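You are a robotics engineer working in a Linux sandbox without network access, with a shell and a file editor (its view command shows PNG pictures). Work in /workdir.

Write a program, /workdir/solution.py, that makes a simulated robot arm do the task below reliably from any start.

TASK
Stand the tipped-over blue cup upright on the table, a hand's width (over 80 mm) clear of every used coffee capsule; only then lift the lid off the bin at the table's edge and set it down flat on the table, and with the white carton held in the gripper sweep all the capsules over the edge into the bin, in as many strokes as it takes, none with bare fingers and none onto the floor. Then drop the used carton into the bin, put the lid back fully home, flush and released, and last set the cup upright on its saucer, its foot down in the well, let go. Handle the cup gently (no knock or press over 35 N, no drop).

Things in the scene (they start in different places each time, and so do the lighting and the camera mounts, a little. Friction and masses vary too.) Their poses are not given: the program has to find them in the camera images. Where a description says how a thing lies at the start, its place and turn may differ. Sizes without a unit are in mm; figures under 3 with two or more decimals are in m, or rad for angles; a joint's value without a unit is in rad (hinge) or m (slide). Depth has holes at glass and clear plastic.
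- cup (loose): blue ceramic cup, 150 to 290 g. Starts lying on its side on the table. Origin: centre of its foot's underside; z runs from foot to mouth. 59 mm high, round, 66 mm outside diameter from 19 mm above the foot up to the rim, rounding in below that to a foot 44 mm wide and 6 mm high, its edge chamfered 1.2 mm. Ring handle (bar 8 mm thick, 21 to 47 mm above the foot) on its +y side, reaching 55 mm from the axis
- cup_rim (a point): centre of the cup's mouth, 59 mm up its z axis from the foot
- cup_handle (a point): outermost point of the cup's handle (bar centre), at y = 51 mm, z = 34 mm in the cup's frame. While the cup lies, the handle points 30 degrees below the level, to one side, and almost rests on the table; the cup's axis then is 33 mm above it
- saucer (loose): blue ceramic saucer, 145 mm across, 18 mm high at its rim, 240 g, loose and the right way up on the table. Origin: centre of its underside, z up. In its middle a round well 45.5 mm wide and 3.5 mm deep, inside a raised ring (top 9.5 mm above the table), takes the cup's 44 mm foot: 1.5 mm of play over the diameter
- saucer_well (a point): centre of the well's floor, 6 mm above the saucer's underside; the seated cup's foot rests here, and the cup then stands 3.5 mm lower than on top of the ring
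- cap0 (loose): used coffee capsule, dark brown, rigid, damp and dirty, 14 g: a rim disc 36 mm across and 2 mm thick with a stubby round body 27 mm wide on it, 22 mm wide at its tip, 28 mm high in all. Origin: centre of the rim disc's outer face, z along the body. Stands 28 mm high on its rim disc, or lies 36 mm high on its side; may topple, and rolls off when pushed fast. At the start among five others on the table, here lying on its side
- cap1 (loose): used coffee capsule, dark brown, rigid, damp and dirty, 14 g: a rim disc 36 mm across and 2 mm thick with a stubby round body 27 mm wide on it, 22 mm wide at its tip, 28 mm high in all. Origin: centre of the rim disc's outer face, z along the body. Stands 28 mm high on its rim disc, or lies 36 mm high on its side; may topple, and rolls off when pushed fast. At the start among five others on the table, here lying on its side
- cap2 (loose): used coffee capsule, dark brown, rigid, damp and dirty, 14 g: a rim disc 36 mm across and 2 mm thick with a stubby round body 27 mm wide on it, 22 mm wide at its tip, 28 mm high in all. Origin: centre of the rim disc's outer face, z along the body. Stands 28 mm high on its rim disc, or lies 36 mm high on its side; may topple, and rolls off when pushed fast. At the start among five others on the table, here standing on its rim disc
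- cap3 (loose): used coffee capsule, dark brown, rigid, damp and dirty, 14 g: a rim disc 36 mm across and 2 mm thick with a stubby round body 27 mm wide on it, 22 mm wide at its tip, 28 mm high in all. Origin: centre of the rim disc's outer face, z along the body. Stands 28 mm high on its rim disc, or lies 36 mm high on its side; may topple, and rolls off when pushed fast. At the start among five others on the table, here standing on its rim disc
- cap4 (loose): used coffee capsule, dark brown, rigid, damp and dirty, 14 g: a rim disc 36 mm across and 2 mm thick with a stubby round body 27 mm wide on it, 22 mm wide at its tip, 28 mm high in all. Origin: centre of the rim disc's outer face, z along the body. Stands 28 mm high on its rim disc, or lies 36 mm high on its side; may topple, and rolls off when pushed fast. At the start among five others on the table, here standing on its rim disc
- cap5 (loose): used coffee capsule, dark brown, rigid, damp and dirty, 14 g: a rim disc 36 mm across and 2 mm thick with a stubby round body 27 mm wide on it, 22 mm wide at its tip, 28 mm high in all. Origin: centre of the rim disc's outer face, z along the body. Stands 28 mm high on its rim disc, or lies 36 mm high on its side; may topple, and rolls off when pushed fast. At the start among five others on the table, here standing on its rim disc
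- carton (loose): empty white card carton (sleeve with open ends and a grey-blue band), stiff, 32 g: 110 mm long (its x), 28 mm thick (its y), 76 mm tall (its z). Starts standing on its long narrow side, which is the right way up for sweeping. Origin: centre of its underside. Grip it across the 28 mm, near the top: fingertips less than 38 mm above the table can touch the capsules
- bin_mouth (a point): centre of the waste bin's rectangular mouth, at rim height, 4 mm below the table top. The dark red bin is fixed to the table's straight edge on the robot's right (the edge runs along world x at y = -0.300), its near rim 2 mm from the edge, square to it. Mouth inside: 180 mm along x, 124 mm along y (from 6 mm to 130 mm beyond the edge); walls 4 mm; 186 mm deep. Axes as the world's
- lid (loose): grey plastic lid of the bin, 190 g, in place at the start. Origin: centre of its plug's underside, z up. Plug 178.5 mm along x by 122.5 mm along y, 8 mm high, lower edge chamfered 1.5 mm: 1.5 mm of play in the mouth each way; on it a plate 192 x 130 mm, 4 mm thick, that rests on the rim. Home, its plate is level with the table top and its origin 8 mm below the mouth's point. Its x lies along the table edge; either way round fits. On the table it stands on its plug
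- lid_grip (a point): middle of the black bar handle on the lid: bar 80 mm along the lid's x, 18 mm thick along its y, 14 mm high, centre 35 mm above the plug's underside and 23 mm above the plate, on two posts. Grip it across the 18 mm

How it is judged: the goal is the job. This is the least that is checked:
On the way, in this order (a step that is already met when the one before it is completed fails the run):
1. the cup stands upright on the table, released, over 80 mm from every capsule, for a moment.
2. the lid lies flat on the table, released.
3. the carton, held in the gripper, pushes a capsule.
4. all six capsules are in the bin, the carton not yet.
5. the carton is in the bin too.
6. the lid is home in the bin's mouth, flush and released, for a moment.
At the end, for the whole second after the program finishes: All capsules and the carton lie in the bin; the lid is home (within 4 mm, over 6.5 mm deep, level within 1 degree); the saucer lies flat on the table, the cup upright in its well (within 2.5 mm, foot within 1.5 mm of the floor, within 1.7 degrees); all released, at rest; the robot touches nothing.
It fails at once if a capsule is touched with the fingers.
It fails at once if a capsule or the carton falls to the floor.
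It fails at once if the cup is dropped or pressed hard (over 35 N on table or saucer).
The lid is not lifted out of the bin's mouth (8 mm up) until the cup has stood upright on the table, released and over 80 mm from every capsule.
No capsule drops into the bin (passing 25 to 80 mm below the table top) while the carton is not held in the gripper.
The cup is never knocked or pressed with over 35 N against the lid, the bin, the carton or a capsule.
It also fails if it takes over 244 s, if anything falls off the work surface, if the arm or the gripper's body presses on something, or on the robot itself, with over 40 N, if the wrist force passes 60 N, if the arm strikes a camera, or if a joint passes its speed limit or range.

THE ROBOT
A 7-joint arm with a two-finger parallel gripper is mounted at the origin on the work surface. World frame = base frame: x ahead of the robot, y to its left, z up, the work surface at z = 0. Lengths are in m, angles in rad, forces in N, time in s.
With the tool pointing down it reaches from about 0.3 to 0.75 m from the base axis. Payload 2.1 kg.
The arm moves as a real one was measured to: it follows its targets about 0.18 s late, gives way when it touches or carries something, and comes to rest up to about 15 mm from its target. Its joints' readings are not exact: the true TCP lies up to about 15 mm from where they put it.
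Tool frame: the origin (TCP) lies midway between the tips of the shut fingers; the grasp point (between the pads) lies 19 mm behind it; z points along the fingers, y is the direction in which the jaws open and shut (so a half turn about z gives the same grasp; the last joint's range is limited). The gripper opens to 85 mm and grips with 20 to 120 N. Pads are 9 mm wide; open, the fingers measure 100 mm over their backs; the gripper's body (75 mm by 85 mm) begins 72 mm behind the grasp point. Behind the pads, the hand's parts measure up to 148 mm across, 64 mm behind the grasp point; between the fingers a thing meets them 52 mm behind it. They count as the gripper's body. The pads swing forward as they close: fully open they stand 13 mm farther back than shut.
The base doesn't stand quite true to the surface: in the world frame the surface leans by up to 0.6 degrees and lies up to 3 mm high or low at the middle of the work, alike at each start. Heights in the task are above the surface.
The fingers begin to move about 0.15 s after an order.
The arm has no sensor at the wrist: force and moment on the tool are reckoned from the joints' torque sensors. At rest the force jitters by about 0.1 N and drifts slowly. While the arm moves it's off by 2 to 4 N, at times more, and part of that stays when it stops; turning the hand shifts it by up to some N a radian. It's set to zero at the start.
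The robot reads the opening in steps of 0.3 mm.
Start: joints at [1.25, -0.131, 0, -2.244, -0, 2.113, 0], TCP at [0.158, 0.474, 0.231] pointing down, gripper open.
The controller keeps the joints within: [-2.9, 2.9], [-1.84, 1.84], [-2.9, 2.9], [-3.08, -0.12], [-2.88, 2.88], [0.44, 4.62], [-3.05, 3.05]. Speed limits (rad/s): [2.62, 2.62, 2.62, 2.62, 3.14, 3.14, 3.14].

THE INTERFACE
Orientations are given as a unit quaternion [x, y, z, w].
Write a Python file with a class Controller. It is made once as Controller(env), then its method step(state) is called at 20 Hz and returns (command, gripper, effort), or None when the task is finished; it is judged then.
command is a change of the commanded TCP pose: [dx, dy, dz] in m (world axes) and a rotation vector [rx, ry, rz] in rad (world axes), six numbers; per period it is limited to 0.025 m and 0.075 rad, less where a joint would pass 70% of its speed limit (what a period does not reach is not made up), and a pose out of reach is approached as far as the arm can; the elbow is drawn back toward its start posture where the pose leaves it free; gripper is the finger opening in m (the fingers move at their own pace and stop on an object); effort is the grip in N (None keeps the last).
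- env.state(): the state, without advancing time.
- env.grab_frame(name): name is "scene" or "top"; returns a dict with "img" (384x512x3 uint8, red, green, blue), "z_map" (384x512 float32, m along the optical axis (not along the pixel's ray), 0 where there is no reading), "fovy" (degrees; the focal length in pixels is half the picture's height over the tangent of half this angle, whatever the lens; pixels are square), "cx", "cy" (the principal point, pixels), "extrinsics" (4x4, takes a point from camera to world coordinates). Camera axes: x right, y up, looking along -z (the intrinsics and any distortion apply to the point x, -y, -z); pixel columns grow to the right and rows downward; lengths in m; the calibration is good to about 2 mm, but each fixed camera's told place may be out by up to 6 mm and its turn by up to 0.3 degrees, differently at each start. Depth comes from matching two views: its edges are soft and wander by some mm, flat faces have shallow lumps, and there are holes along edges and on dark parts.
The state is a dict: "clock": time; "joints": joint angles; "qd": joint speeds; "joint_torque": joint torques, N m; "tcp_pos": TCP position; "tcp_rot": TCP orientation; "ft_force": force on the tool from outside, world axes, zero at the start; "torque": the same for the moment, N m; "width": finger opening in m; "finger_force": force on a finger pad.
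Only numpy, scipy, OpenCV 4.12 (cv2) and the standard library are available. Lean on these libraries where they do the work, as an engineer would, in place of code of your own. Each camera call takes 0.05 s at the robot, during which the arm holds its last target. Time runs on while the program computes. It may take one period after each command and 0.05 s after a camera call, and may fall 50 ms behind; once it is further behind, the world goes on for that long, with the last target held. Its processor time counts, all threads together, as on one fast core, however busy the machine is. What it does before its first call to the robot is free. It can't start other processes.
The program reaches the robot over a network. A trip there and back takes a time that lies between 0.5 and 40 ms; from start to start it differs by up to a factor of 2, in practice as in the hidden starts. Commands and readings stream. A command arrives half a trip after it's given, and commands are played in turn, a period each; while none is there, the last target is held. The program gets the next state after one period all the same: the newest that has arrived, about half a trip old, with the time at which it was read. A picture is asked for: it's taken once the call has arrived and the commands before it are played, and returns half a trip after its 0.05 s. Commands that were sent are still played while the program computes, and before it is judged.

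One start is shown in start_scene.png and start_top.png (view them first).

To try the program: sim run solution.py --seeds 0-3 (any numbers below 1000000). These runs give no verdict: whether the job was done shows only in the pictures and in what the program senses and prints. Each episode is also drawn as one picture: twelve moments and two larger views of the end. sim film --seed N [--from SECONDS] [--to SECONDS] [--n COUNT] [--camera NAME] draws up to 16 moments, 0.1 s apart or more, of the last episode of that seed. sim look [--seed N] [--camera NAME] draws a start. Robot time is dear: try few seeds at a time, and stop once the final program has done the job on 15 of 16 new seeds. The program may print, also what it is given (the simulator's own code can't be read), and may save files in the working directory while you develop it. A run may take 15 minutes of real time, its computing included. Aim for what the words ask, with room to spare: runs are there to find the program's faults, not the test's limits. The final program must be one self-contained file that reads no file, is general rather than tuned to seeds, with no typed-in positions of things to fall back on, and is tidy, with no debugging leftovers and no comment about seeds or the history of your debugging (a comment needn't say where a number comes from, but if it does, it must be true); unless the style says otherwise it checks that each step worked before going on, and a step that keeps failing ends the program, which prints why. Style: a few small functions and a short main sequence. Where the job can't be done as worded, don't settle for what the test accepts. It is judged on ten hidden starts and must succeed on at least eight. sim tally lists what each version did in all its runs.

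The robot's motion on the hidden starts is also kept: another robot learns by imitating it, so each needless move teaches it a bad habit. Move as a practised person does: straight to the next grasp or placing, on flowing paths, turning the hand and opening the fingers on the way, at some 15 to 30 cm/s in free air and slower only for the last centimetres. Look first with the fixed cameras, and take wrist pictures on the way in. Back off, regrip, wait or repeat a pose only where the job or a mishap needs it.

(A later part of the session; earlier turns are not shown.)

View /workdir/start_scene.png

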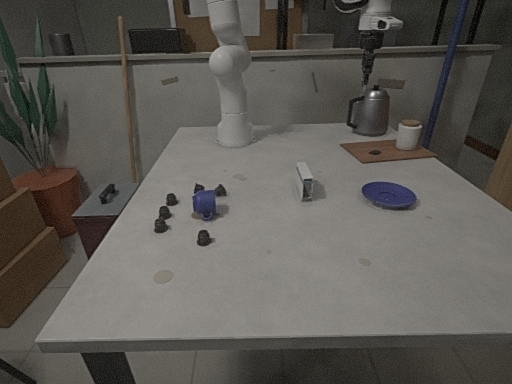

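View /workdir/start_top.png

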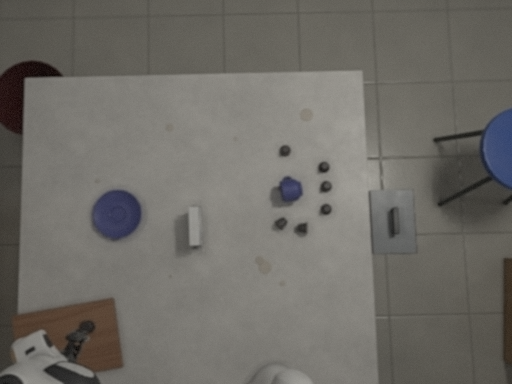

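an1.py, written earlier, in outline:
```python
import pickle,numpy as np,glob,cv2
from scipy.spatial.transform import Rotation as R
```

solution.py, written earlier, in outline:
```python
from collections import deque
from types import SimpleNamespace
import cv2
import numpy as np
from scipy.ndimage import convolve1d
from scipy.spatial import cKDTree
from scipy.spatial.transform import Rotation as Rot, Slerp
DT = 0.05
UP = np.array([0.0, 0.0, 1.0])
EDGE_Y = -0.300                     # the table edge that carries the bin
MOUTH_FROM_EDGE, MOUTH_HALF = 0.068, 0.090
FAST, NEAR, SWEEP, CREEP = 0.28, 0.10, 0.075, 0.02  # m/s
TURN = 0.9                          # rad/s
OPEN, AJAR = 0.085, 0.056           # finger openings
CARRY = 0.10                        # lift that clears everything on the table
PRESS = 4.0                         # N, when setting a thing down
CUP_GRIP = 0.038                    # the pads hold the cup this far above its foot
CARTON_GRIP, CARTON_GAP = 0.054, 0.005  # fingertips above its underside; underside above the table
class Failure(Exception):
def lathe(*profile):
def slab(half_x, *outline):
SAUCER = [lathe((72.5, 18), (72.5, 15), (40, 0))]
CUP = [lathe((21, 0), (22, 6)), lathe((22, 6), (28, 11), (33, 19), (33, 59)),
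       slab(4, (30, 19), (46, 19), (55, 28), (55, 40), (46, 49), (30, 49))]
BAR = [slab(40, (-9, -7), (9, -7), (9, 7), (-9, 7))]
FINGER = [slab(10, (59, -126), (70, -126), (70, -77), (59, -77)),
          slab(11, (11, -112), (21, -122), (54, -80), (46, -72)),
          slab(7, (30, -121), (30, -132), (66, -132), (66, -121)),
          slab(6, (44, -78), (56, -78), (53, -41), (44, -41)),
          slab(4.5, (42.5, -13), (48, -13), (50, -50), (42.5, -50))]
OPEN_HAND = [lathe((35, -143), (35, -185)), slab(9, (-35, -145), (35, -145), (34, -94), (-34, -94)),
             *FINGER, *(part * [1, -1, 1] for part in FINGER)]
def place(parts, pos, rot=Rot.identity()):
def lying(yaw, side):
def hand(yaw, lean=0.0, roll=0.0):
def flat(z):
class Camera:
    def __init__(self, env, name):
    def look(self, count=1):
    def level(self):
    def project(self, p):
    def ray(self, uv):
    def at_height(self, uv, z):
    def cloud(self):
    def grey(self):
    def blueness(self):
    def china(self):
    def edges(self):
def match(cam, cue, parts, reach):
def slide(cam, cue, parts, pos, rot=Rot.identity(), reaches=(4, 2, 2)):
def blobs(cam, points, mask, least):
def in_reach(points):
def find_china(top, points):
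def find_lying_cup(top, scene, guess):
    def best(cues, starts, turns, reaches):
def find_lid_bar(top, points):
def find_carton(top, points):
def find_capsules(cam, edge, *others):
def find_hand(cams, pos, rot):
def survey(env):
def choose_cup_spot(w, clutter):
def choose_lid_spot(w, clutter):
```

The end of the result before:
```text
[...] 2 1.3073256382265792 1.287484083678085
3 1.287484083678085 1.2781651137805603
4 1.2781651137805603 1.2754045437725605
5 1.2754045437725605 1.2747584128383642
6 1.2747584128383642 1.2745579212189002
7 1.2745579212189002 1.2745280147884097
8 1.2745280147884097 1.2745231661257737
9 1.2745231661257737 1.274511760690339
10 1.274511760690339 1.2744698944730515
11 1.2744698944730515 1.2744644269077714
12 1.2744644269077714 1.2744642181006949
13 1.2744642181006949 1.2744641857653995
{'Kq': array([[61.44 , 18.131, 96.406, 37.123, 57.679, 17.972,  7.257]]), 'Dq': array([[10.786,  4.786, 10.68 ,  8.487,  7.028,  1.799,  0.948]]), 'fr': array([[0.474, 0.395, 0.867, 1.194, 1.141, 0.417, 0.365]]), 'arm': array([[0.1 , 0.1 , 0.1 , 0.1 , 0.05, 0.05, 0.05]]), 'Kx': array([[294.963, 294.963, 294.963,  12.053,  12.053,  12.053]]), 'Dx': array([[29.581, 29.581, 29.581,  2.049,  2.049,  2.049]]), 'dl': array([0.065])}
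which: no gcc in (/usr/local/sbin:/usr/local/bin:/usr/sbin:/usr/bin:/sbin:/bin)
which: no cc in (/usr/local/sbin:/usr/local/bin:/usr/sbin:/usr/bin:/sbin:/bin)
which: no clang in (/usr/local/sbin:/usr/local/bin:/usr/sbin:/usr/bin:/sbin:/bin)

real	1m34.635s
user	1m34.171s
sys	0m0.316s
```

```bash
cd /workdir; cat > loop.py <<'E'
import sys,numpy as np,model as m,solution as S
from solution import *
from multiprocessing import Pool
P=np.load('P.npy')
class A(Arm):
    def command(self):
        ki,kp,kd,kir,kpr,kn,e0,w2,dmp,lp=self.G
        self.speed += DT * (w2 * difference(self.recent[0], self.expected) - dmp * self.speed)
        self.expected = shifted(self.expected, DT * self.speed)
        self.recent.append(self.goal)
        error = difference(self.expected, self.pose) * self.trimmed
        change, self.error = (error - self.error) * self.trimmed, error
        limit = np.repeat([0.02, 0.06], 3)
        self.trim = np.clip(self.trim + DT *(np.repeat([ki,kir],3)* error+np.repeat([kn,kn*lp],3)*np.tanh(error/np.repeat([e0,e0*3],3))), -limit, limit)
        pos, rot = shifted(self.goal, self.trim + np.repeat([kp,kpr], 3) * error + np.repeat([kd, 0], 3) * change)
        step = difference((pos - self.offset, rot), self.sent)
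        step /= max(1, np.linalg.norm(step[:3]) / 0.024, np.linalg.norm(step[3:]) / 0.072)
        self.sent = shifted(self.sent, step)
        return step, self.opening, self.effort
def script(a,out):
    V=np.array
    def pick(p,r,legs):
        yield from a.move(*legs);n=0
        for _ in a.settle(.002): n+=1;yield
        out['settle'].append(n*.05);a.trimmed=np.zeros(6)
        for _ in range(10): yield
        a.rest();a.load=2.
    def put(p,r,h,up):
        legs=a.over(p+up*UP,r,h)
        for _ in a.move(*legs,(p-.02*UP,r,CREEP)):
            yield
            if a.goal[0][2]<p[2]+.015 and a.pose[0][2]<p[2]+.005 and np.linalg.norm(a.goal[0][:2]-p[:2])<.001: break
        out['xy'].append(np.linalg.norm((a.pose[0]-p)[:2])*1e3);out['rot'].append(np.degrees(np.linalg.norm(a.error[3:])));a.rest();a.load=0;a.trim[2]=0
        for _ in range(6): yield
    def above(p,r,h): 
        b=a.back(.05);return [b,(np.r_[b[0][:2],h],b[1],FAST),(np.r_[p[:2],h],r,FAST),(p+.025*UP,r,.18),(p,r,.07)]
    lid,spot,cup,sau=V([.5,-.368,.011]),V([.27,-.2,.023]),V([.55,.32,.024]),V([.46,.43,.03]);up=hand(1.4,.785)
    yield from pick(lid,hand(0),above(lid,hand(0),.12))
    yield from put(spot,hand(0),.12,.016)
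    yield from pick(spot+[.37,.24,0],hand(0),above(spot+[.37,.24,0],hand(0),.1))
    yield from put(lid,hand(0),.11,.026)
    al=up.apply(UP);b=a.back(.05)
    yield from pick(cup,up,[b,(b[0]+.05*UP,b[1],FAST),(cup-.11*al+.02*UP,up,FAST),(cup-.05*al,up,.15),(cup,up,.07)])
    yield from put(sau,up,.07,.022)
    yield from pick(spot,hand(0),above(spot,hand(0),.1))
    yield from put(lid,hand(0),.11,.026)
def run(arg):
    G,dl=arg
    p=m.unpack(P[None]);q=np.array([[1.25,-.129,0,-2.244,0,2.113,0]]);v=q*0;q0=q[0].copy()
    def st():
        F=m.frames(q[0]);return dict(tcp_pos=m.tcp(F),tcp_rot=Rot.from_matrix(F[6,:3,:3]).as_quat(),qd=v[0],ft_force=np.zeros(3)),F
    a=A(st()[0]) if G else Arm(st()[0]);a.G=G;a.load=0;out=dict(settle=[],xy=[],rot=[]);qd=[q0]*4;X=[];E=[];C=[]
    for _ in script(a,out):
        a.command();F=m.frames(qd[-1]);J=m.jac(F,m.tcp(F));N=np.eye(7)-np.linalg.pinv(J)@J
        qd.append(m.ik(qd[-1]+.03*N@(q0-qd[-1]),*a.sent,2));s=3+(np.arange(4)+1)/4-dl/.05;k=np.floor(s).astype(int);al=(s-k)[:,None];Q=np.array(qd[-5:]);F=m.frames(q[0])
        q,v=m.advance(q,v,(Q[k]*(1-al)+Q[k+1]*al)[None],m.mass(F),m.jac(F,m.tcp(F,.107)),p,load=-a.load*m.jac(F,m.tcp(F))[2])
        a.state=st()[0];X.append(a.pose[0]);E.append(a.error);C.append(a.sent[0])
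    return out,np.array(X),np.array(E),np.array(C)
if __name__=='__main__':
    from an1 import plot
    np.set_printoptions(precision=1,suppress=True,linewidth=200)
    Gs=eval(sys.argv[1]);args=[(G,dl) for G in Gs for dl in(.055,.10)];pl=[]
    for (G,dl),(o,X,E,C) in zip(args,Pool(4).map(run,args)):
        print(G,dl,{k:np.array(v) for k,v in o.items()},'rms %.2f max %.1f jerk %.3f cmdjerk %.2f'%(E[:,:3].std()*1e3,abs(E[:,:3]).max()*1e3,np.diff(X,3,axis=0).std()*1e3,np.diff(C,3,axis=0).std()*1e3))
        if dl>.09: pl.append((str(G),np.arange(len(X)-1)*.05,np.c_[np.linalg.norm(np.diff(X,axis=0),axis=1)*20*50,E[1:,:3]*1e3]))
    plot(pl,'v.png')
E
export OMP_NUM_THREADS=1; time python3 loop.py "[(3,.7,1.8,3,.4,0,.001,46,8,0),(3,.4,.8,3,.4,0,.001,46,8,0),(2.5,.3,.8,3,.3,0,.001,46,8,0),(2,.3,.8,3,.3,.004,.001,46,8,0),(1.5,.3,.8,3,.3,.007,.001,46,8,0),(1.5,.3,.8,3,.3,.007,.001,46,8,2),(1.5,.3,.8,3,.3,.007,.001,46,9,0),(1,.2,.5,3,.3,.01,.0015,46,8.5,0)]"
```

View /workdir/v.png

```text
(3, 0.7, 1.8, 3, 0.4, 0, 0.001, 46, 8, 0) 0.055 {'settle': array([1. , 0.7, 0.1, 1.5]), 'xy': array([1.1, 1. , 3.4, 1. ]), 'rot': array([1. , 0.1, 0.2, 0.3])} rms 2.58 max 9.1 jerk 0.227 cmdjerk 0.59
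(3, 0.7, 1.8, 3, 0.4, 0, 0.001, 46, 8, 0) 0.1 {'settle': array([1. , 0.7, 1.5, 1.5]), 'xy': array([1.9, 1.2, 3.7, 0.3]), 'rot': array([1.4, 0.1, 0.1, 0.4])} rms 3.06 max 14.9 jerk 0.306 cmdjerk 0.80
(3, 0.4, 0.8, 3, 0.4, 0, 0.001, 46, 8, 0) 0.055 {'settle': array([0.9, 1. , 0.1, 1.5]), 'xy': array([1.4, 1.9, 2.2, 1.1]), 'rot': array([1. , 0.1, 0.2, 0.2])} rms 3.09 max 13.4 jerk 0.196 cmdjerk 0.37
(3, 0.4, 0.8, 3, 0.4, 0, 0.001, 46, 8, 0) 0.1 {'settle': array([1. , 0.7, 0.1, 1.5]), 'xy': array([6.7, 1. , 1.3, 1.2]), 'rot': array([1.2, 0.1, 0.1, 0.3])} rms 3.75 max 16.0 jerk 0.226 cmdjerk 0.55
(2.5, 0.3, 0.8, 3, 0.3, 0, 0.001, 46, 8, 0) 0.055 {'settle': array([1. , 1.3, 0.1, 1.5]), 'xy': array([2.4, 1.5, 4. , 1.6]), 'rot': array([1. , 0.1, 0.2, 0.3])} rms 3.34 max 14.0 jerk 0.192 cmdjerk 0.45
(2.5, 0.3, 0.8, 3, 0.3, 0, 0.001, 46, 8, 0) 0.1 {'settle': array([1. , 0.8, 0.1, 1.5]), 'xy': array([6.7, 3.4, 3.4, 1.2]), 'rot': array([1.3, 0.2, 0.1, 0.4])} rms 3.91 max 14.3 jerk 0.214 cmdjerk 0.58
(2, 0.3, 0.8, 3, 0.3, 0.004, 0.001, 46, 8, 0) 0.055 {'settle': array([1. , 1.1, 0.1, 1.5]), 'xy': array([2.5, 1.3, 3.1, 0.8]), 'rot': array([0.9, 0.2, 0.2, 0.2])} rms 3.24 max 13.9 jerk 0.193 cmdjerk 0.35
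(2, 0.3, 0.8, 3, 0.3, 0.004, 0.001, 46, 8, 0) 0.1 {'settle': array([1. , 0.8, 0.1, 1.5]), 'xy': array([7.3, 1. , 1.9, 0.9]), 'rot': array([1.2, 0.2, 0.1, 0.4])} rms 3.82 max 13.7 jerk 0.213 cmdjerk 0.56
(1.5, 0.3, 0.8, 3, 0.3, 0.007, 0.001, 46, 8, 0) 0.055 {'settle': array([1. , 1. , 0.1, 1.5]), 'xy': array([2.4, 0.7, 2.9, 0.6]), 'rot': array([1. , 0.2, 0.2, 0.2])} rms 3.22 max 13.9 jerk 0.194 cmdjerk 0.38
(1.5, 0.3, 0.8, 3, 0.3, 0.007, 0.001, 46, 8, 0) 0.1 {'settle': array([1. , 0.9, 1.5, 1.5]), 'xy': array([6.3, 1.1, 1.4, 1.2]), 'rot': array([1.3, 0.2, 0.1, 0.4])} rms 3.67 max 13.1 jerk 0.208 cmdjerk 0.55
(1.5, 0.3, 0.8, 3, 0.3, 0.007, 0.001, 46, 8, 2) 0.055 {'settle': array([0.9, 1. , 0.3, 1.5]), 'xy': array([2.3, 0.3, 3.1, 0.5]), 'rot': array([1.2, 0.3, 0.2, 0.2])} rms 3.21 max 13.6 jerk 0.195 cmdjerk 0.38
(1.5, 0.3, 0.8, 3, 0.3, 0.007, 0.001, 46, 8, 2) 0.1 {'settle': array([1. , 0.8, 1.5, 1.5]), 'xy': array([6.3, 1.9, 1.4, 1.4]), 'rot': array([1.6, 0.3, 0.3, 0.2])} rms 3.71 max 13.5 jerk 0.212 cmdjerk 0.57
(1.5, 0.3, 0.8, 3, 0.3, 0.007, 0.001, 46, 9, 0) 0.055 {'settle': array([1.5, 0.8, 0.2, 1.5]), 'xy': array([0.8, 0.7, 4.1, 0.5]), 'rot': array([1. , 0.1, 0.2, 0.2])} rms 3.61 max 14.3 jerk 0.192 cmdjerk 0.46
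(1.5, 0.3, 0.8, 3, 0.3, 0.007, 0.001, 46, 9, 0) 0.1 {'settle': array([1. , 0.9, 0.2, 1.5]), 'xy': array([2.5, 0.9, 2.8, 1.1]), 'rot': array([1.3, 0.3, 0.1, 0.4])} rms 3.65 max 13.4 jerk 0.211 cmdjerk 0.43
(1, 0.2, 0.5, 3, 0.3, 0.01, 0.0015, 46, 8.5, 0) 0.055 {'settle': array([1.2, 1.3, 0.2, 1.5]), 'xy': array([1.8, 0.4, 3.9, 1.6]), 'rot': array([1. , 0.2, 0.1, 0.2])} rms 3.65 max 15.8 jerk 0.192 cmdjerk 0.37
(1, 0.2, 0.5, 3, 0.3, 0.01, 0.0015, 46, 8.5, 0) 0.1 {'settle': array([1.5, 1. , 0.4, 1.5]), 'xy': array([7.8, 1.7, 2.2, 1.6]), 'rot': array([1.2, 0.3, 0.1, 0.5])} rms 3.98 max 14.5 jerk 0.205 cmdjerk 0.65

real	0m33.892s
user	1m56.325s
sys	0m0.587s
```

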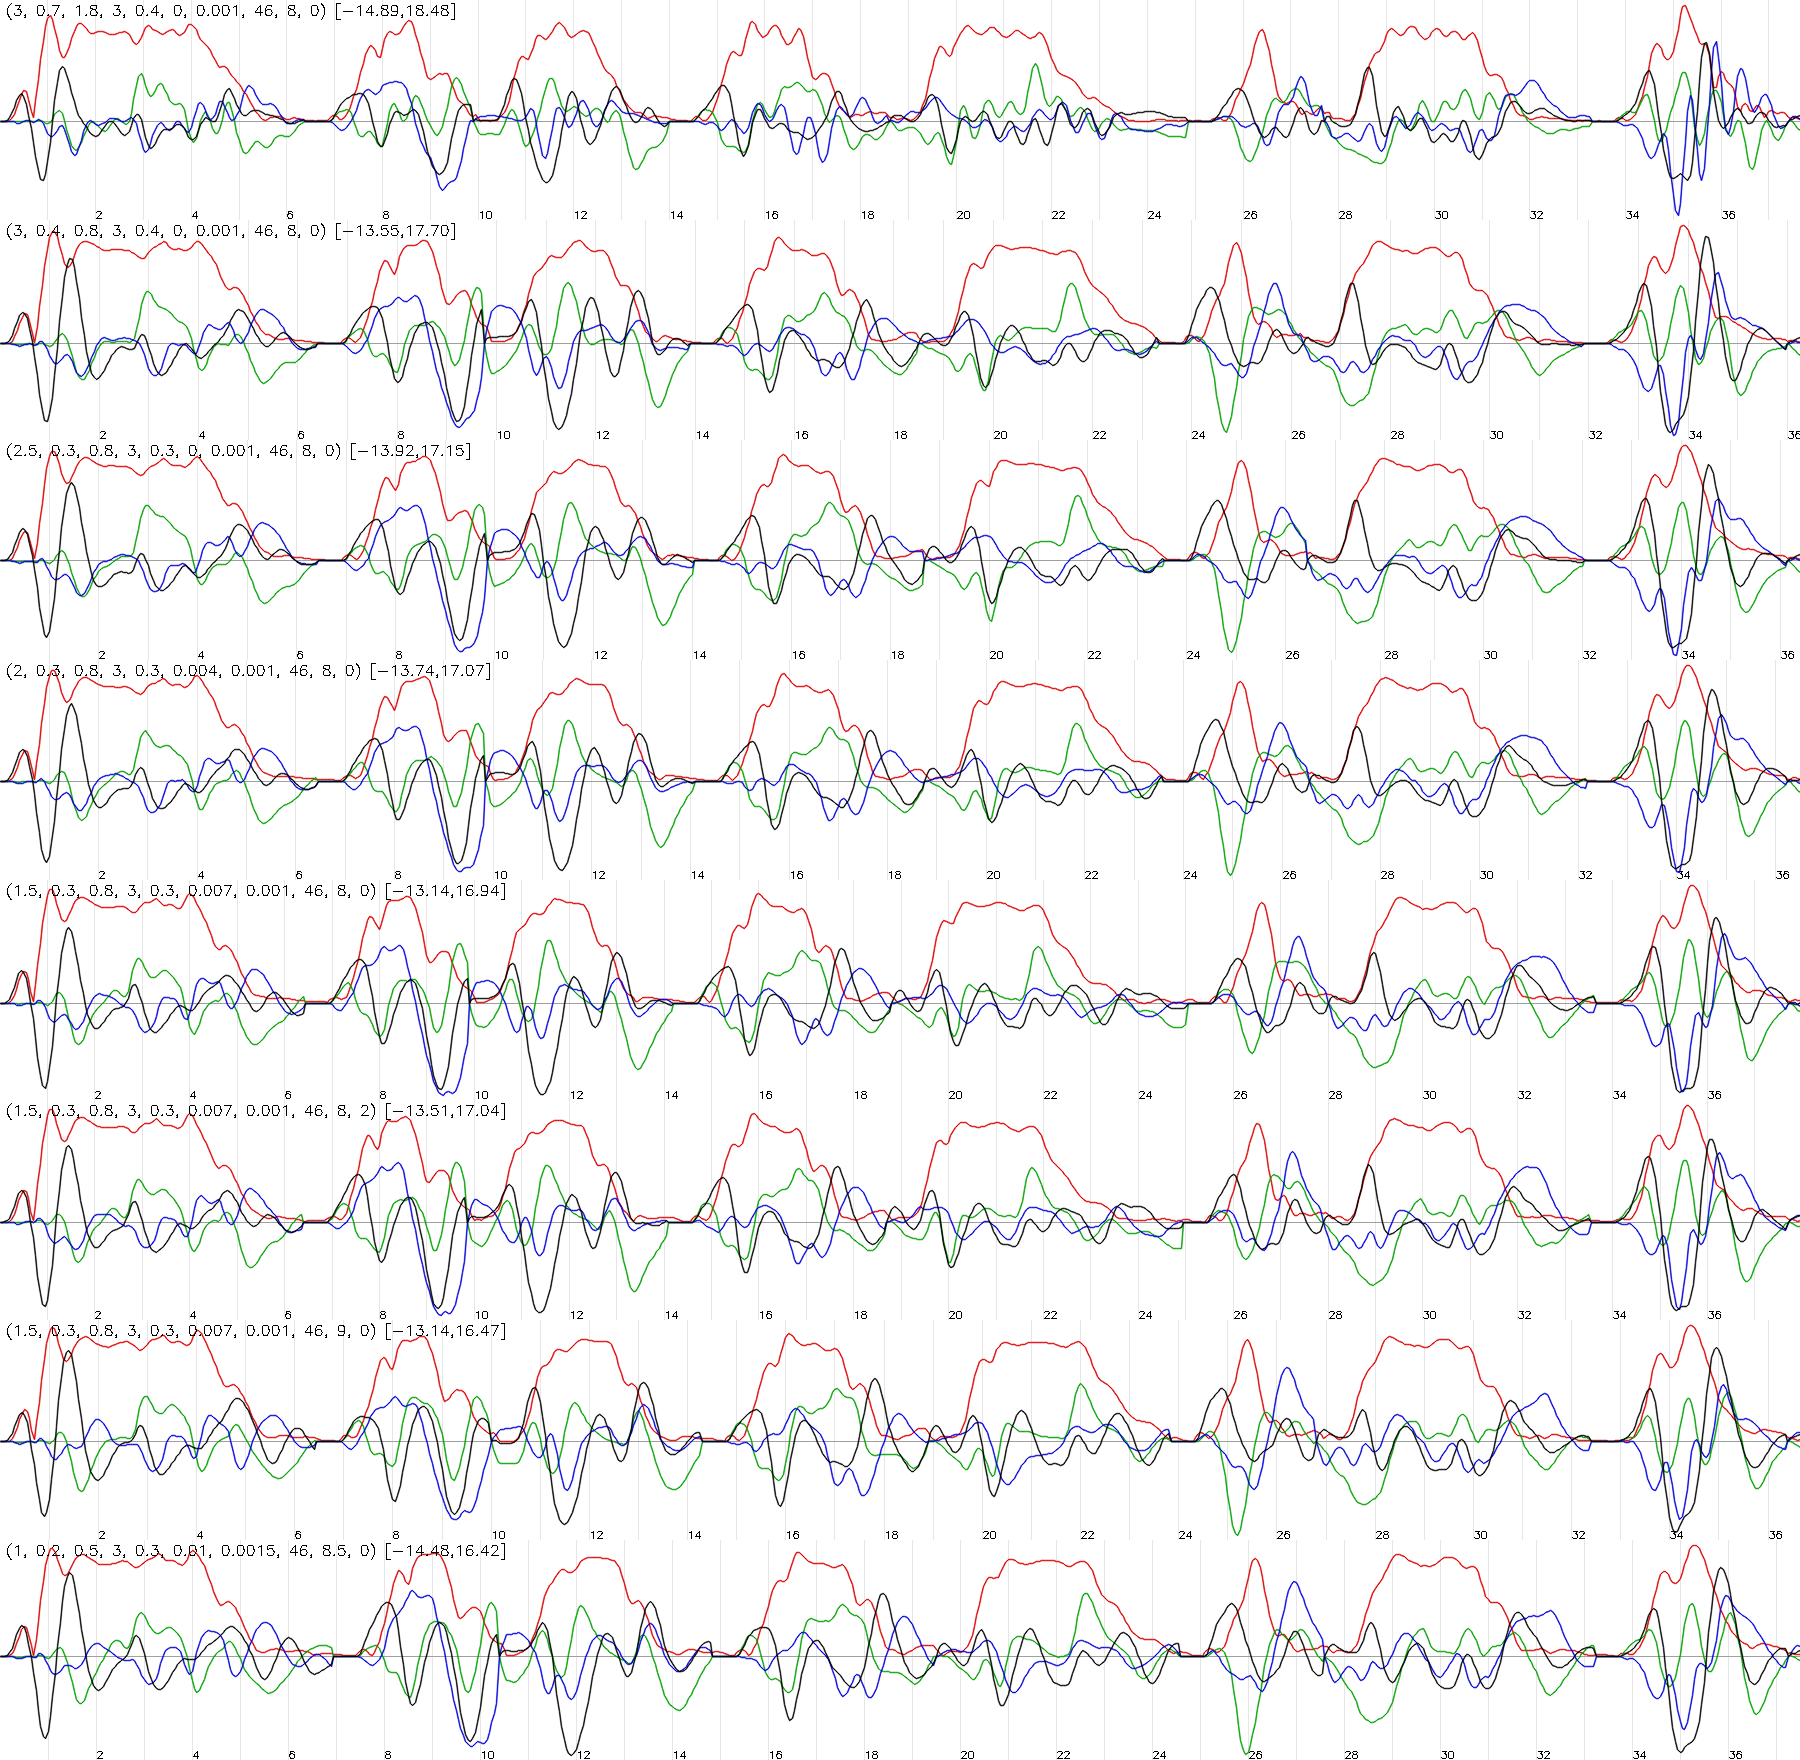

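```bash
cd /workdir; python3 - <<'E'
s=open('loop.py').read()
s=s.replace("ki,kp,kd,kir,kpr,kn,e0,w2,dmp,lp=self.G","ki,kp,kd,kir,kpr,kn,e0,w2,dmp,v0,leak=self.G;lp=0")
s=s.replace("self.trim = np.clip(self.trim + DT *(np.repeat([ki,kir],3)* error+","calm=1/(1+(np.linalg.norm(self.speed[:3])/v0)**2)\n        self.trim = np.clip(self.trim*(1-DT*leak*(1-calm)) + calm*DT *(np.repeat([ki,kir],3)* error+")
s=s.replace("legs=a.over(p+up*UP,r,h)","legs=a.over(p+up*UP,r,h,.05)").replace("put(sau,up,.07,.022)","put(sau,up,.075,.024)")
s=s.replace("a.goal[0][2]<p[2]+.015 and a.pose[0][2]<p[2]+.005","a.goal[0][2]<p[2]+.015 and a.pose[0][2]<p[2]+.006")
s=s.replace("X.append(a.pose[0]);E.append(a.error)","X.append(a.pose[0]);E.append(a.error*(1 if np.linalg.norm(a.speed[:3])<.09 else .3))")
s=s.replace("(.055,.10)","(.07,.115)")
open('loop.py','w').write(s)
E
cat > opt.py <<'E'
from loop import *
np.set_printoptions(precision=4,suppress=True,linewidth=200)
def cost(G):
    c=0
    for dl in(.07,.115):
        o,X,E,C=run((tuple(G),dl));c+=np.mean(np.square(o['xy'][1:]))**.5+np.mean(o['settle'])+.5*E[:,:3].std()*1e3+12*np.diff(X,3,axis=0).std()*1e3+np.mean(o['rot'])
    return c
if __name__=='__main__':
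    rng=np.random.default_rng(0);mu=np.log([2.5,.4,.8,3,.3,.006,.001,46,8.5,.1,1.]);sd=np.array([.3,.4,.4,.3,.4,.4,.3,.15,.12,.4,.6])
    with Pool(4) as p:
        for it in range(7):
            Z=mu+sd*rng.standard_normal((24,11));Z[0]=mu;c=np.array(p.map(cost,np.exp(Z)));k=c.argsort()[:6];mu=Z[k].mean(0);sd=.7*sd+.25*Z[k].std(0);print(c[0],c[k].mean(),np.exp(mu),flush=True)
E
export OMP_NUM_THREADS=1; time python3 opt.py
```

```text
11.059973183554614 10.831667632408232 [ 2.5837  0.4615  0.6967  2.4962  0.2607  0.005   0.0012 44.2613  8.2025  0.079   1.2063]
10.457367610236961 10.526003997442377 [ 3.0204  0.443   0.6428  2.5728  0.3016  0.0034  0.0012 44.2442  8.1514  0.0762  1.5378]
10.105043693995345 10.214490222784052 [ 3.5929  0.4501  0.5911  2.5135  0.3449  0.0037  0.0012 43.299   8.1797  0.0581  1.2905]
9.941213031636988 10.089558120277689 [ 3.4683  0.4456  0.5731  2.463   0.3215  0.0034  0.0013 41.7934  8.0912  0.0571  1.2595]
9.766177491398837 9.980626278361676 [ 3.7568  0.4634  0.5563  2.9674  0.3274  0.0031  0.0013 41.5402  8.0576  0.0546  1.5967]
9.756606645619426 9.877037169805728 [ 3.892   0.4477  0.5555  3.128   0.3863  0.0033  0.0013 41.3427  8.1261  0.0556  1.7392]
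9.783675061376359 9.879153355787299 [ 3.7904  0.446   0.4869  3.3633  0.3744  0.0034  0.0012 40.6397  7.8219  0.0506  1.7336]

real	10m1.386s
user	37m44.443s
sys	0m0.928s
```

```bash
cd /workdir; export OMP_NUM_THREADS=1; python3 loop.py "[(3.8,.45,.6,3,.35,.0033,.0012,42,8,.055,1.6),(4.5,.45,.6,3,.35,0,.0012,42,8,.055,1.6),(3.8,.45,0,3,.45,.0033,.0012,42,8,.055,1.6),(3.5,.4,.6,3,.4,.006,.001,42,8,.055,1.6)]"
```

View /workdir/v.png

```text
(3.8, 0.45, 0.6, 3, 0.35, 0.0033, 0.0012, 42, 8, 0.055, 1.6) 0.07 {'settle': array([1. , 0.4, 0.2, 1.5]), 'xy': array([1.3, 0.2, 0.7, 0.6]), 'rot': array([0.7, 0.1, 0.2, 0.4])} rms 1.56 max 6.7 jerk 0.190 cmdjerk 0.44
(3.8, 0.45, 0.6, 3, 0.35, 0.0033, 0.0012, 42, 8, 0.055, 1.6) 0.115 {'settle': array([1.5, 0.5, 0.2, 1.5]), 'xy': array([2.6, 0.5, 0.5, 0.4]), 'rot': array([0.8, 0.2, 0.1, 0.4])} rms 1.77 max 7.3 jerk 0.205 cmdjerk 0.45
(4.5, 0.45, 0.6, 3, 0.35, 0, 0.0012, 42, 8, 0.055, 1.6) 0.07 {'settle': array([1. , 0.4, 0.2, 1.5]), 'xy': array([1.1, 0.2, 1. , 1. ]), 'rot': array([0.7, 0.1, 0.2, 0.4])} rms 1.56 max 7.0 jerk 0.191 cmdjerk 0.41
(4.5, 0.45, 0.6, 3, 0.35, 0, 0.0012, 42, 8, 0.055, 1.6) 0.115 {'settle': array([1. , 0.4, 0.2, 1.5]), 'xy': array([2.5, 0.2, 0.7, 0.7]), 'rot': array([0.8, 0.2, 0.1, 0.4])} rms 1.75 max 7.5 jerk 0.206 cmdjerk 0.46
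(3.8, 0.45, 0, 3, 0.45, 0.0033, 0.0012, 42, 8, 0.055, 1.6) 0.07 {'settle': array([1.1, 0.4, 0.2, 1.5]), 'xy': array([1.4, 1. , 0.4, 0.3]), 'rot': array([0.6, 0.1, 0.2, 0.4])} rms 1.61 max 7.0 jerk 0.189 cmdjerk 0.52
(3.8, 0.45, 0, 3, 0.45, 0.0033, 0.0012, 42, 8, 0.055, 1.6) 0.115 {'settle': array([1.1, 0.5, 0.2, 1.5]), 'xy': array([2.9, 1.5, 1.7, 1. ]), 'rot': array([0.7, 0.3, 0.1, 0.5])} rms 1.88 max 8.4 jerk 0.202 cmdjerk 0.61
(3.5, 0.4, 0.6, 3, 0.4, 0.006, 0.001, 42, 8, 0.055, 1.6) 0.07 {'settle': array([1.1, 0.4, 0.2, 1.5]), 'xy': array([1.5, 0.8, 0.2, 0.7]), 'rot': array([0.7, 0.1, 0.2, 0.4])} rms 1.62 max 7.1 jerk 0.189 cmdjerk 0.49
(3.5, 0.4, 0.6, 3, 0.4, 0.006, 0.001, 42, 8, 0.055, 1.6) 0.115 {'settle': array([1.5, 0.5, 0.2, 1.5]), 'xy': array([2.3, 0.8, 0.5, 0.8]), 'rot': array([0.7, 0.3, 0.1, 0.4])} rms 1.85 max 7.9 jerk 0.205 cmdjerk 0.53
```

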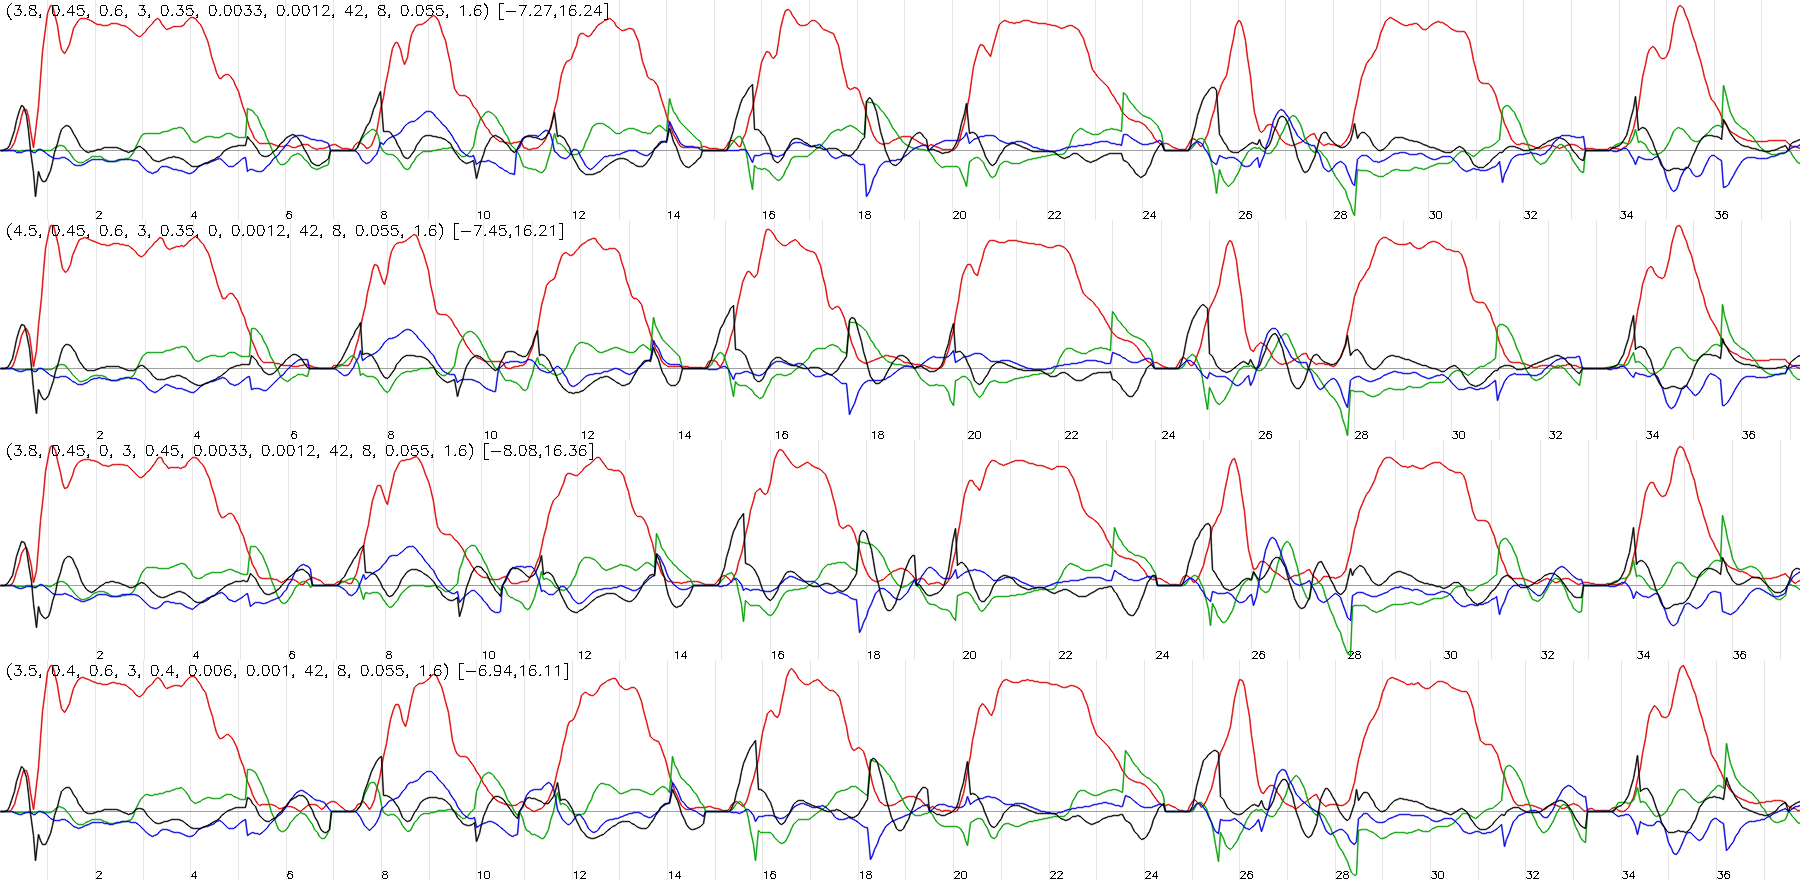

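```bash
cd /workdir; cat > strokes.py <<'E'
import pickle,sys,cv2,numpy as np
rows=[]
for tag in sys.argv[1:]:
    d=pickle.load(open(f'runs/{tag}.pkl','rb'));g=d['w']['gate'];row=[]
    for c,(m,h) in d['plans'][:7]:
        im=np.full((300,270,3),255,np.uint8);px=lambda z:np.rint(np.c_[(z.real-.33)*620,280-(z.imag+.36)*560*620/560*.9]).astype(np.int32)
        cv2.polylines(im,[px(np.array([.3,.8])+1j*g.imag)],0,(0,0,0));cv2.polylines(im,[px(g+np.array([-.09,.09]))],0,(0,0,255),3)
        for k in range(0,60,6): cv2.polylines(im,[px(m[k]+h[k]*np.array([.014+.055j,.014-.055j]))],0,(0,170,0))
        for p in px(c): cv2.circle(im,tuple(p),10,(90,40,0),2)
        cv2.putText(im,tag,(2,12),0,.4,(0,0,0));im[:,-1]=0;im[-1]=0;row.append(im)
    rows.append(np.hstack(row+[row[0]*0+255]*(7-len(row))))
cv2.imwrite('v.png',np.vstack(rows))
E
python3 strokes.py 217822656; sim film --seed 0 --from 27 --to 48 --n 16
```

View /workdir/v.png

```text
picture: /workdir/pics/part_0_0.png
```

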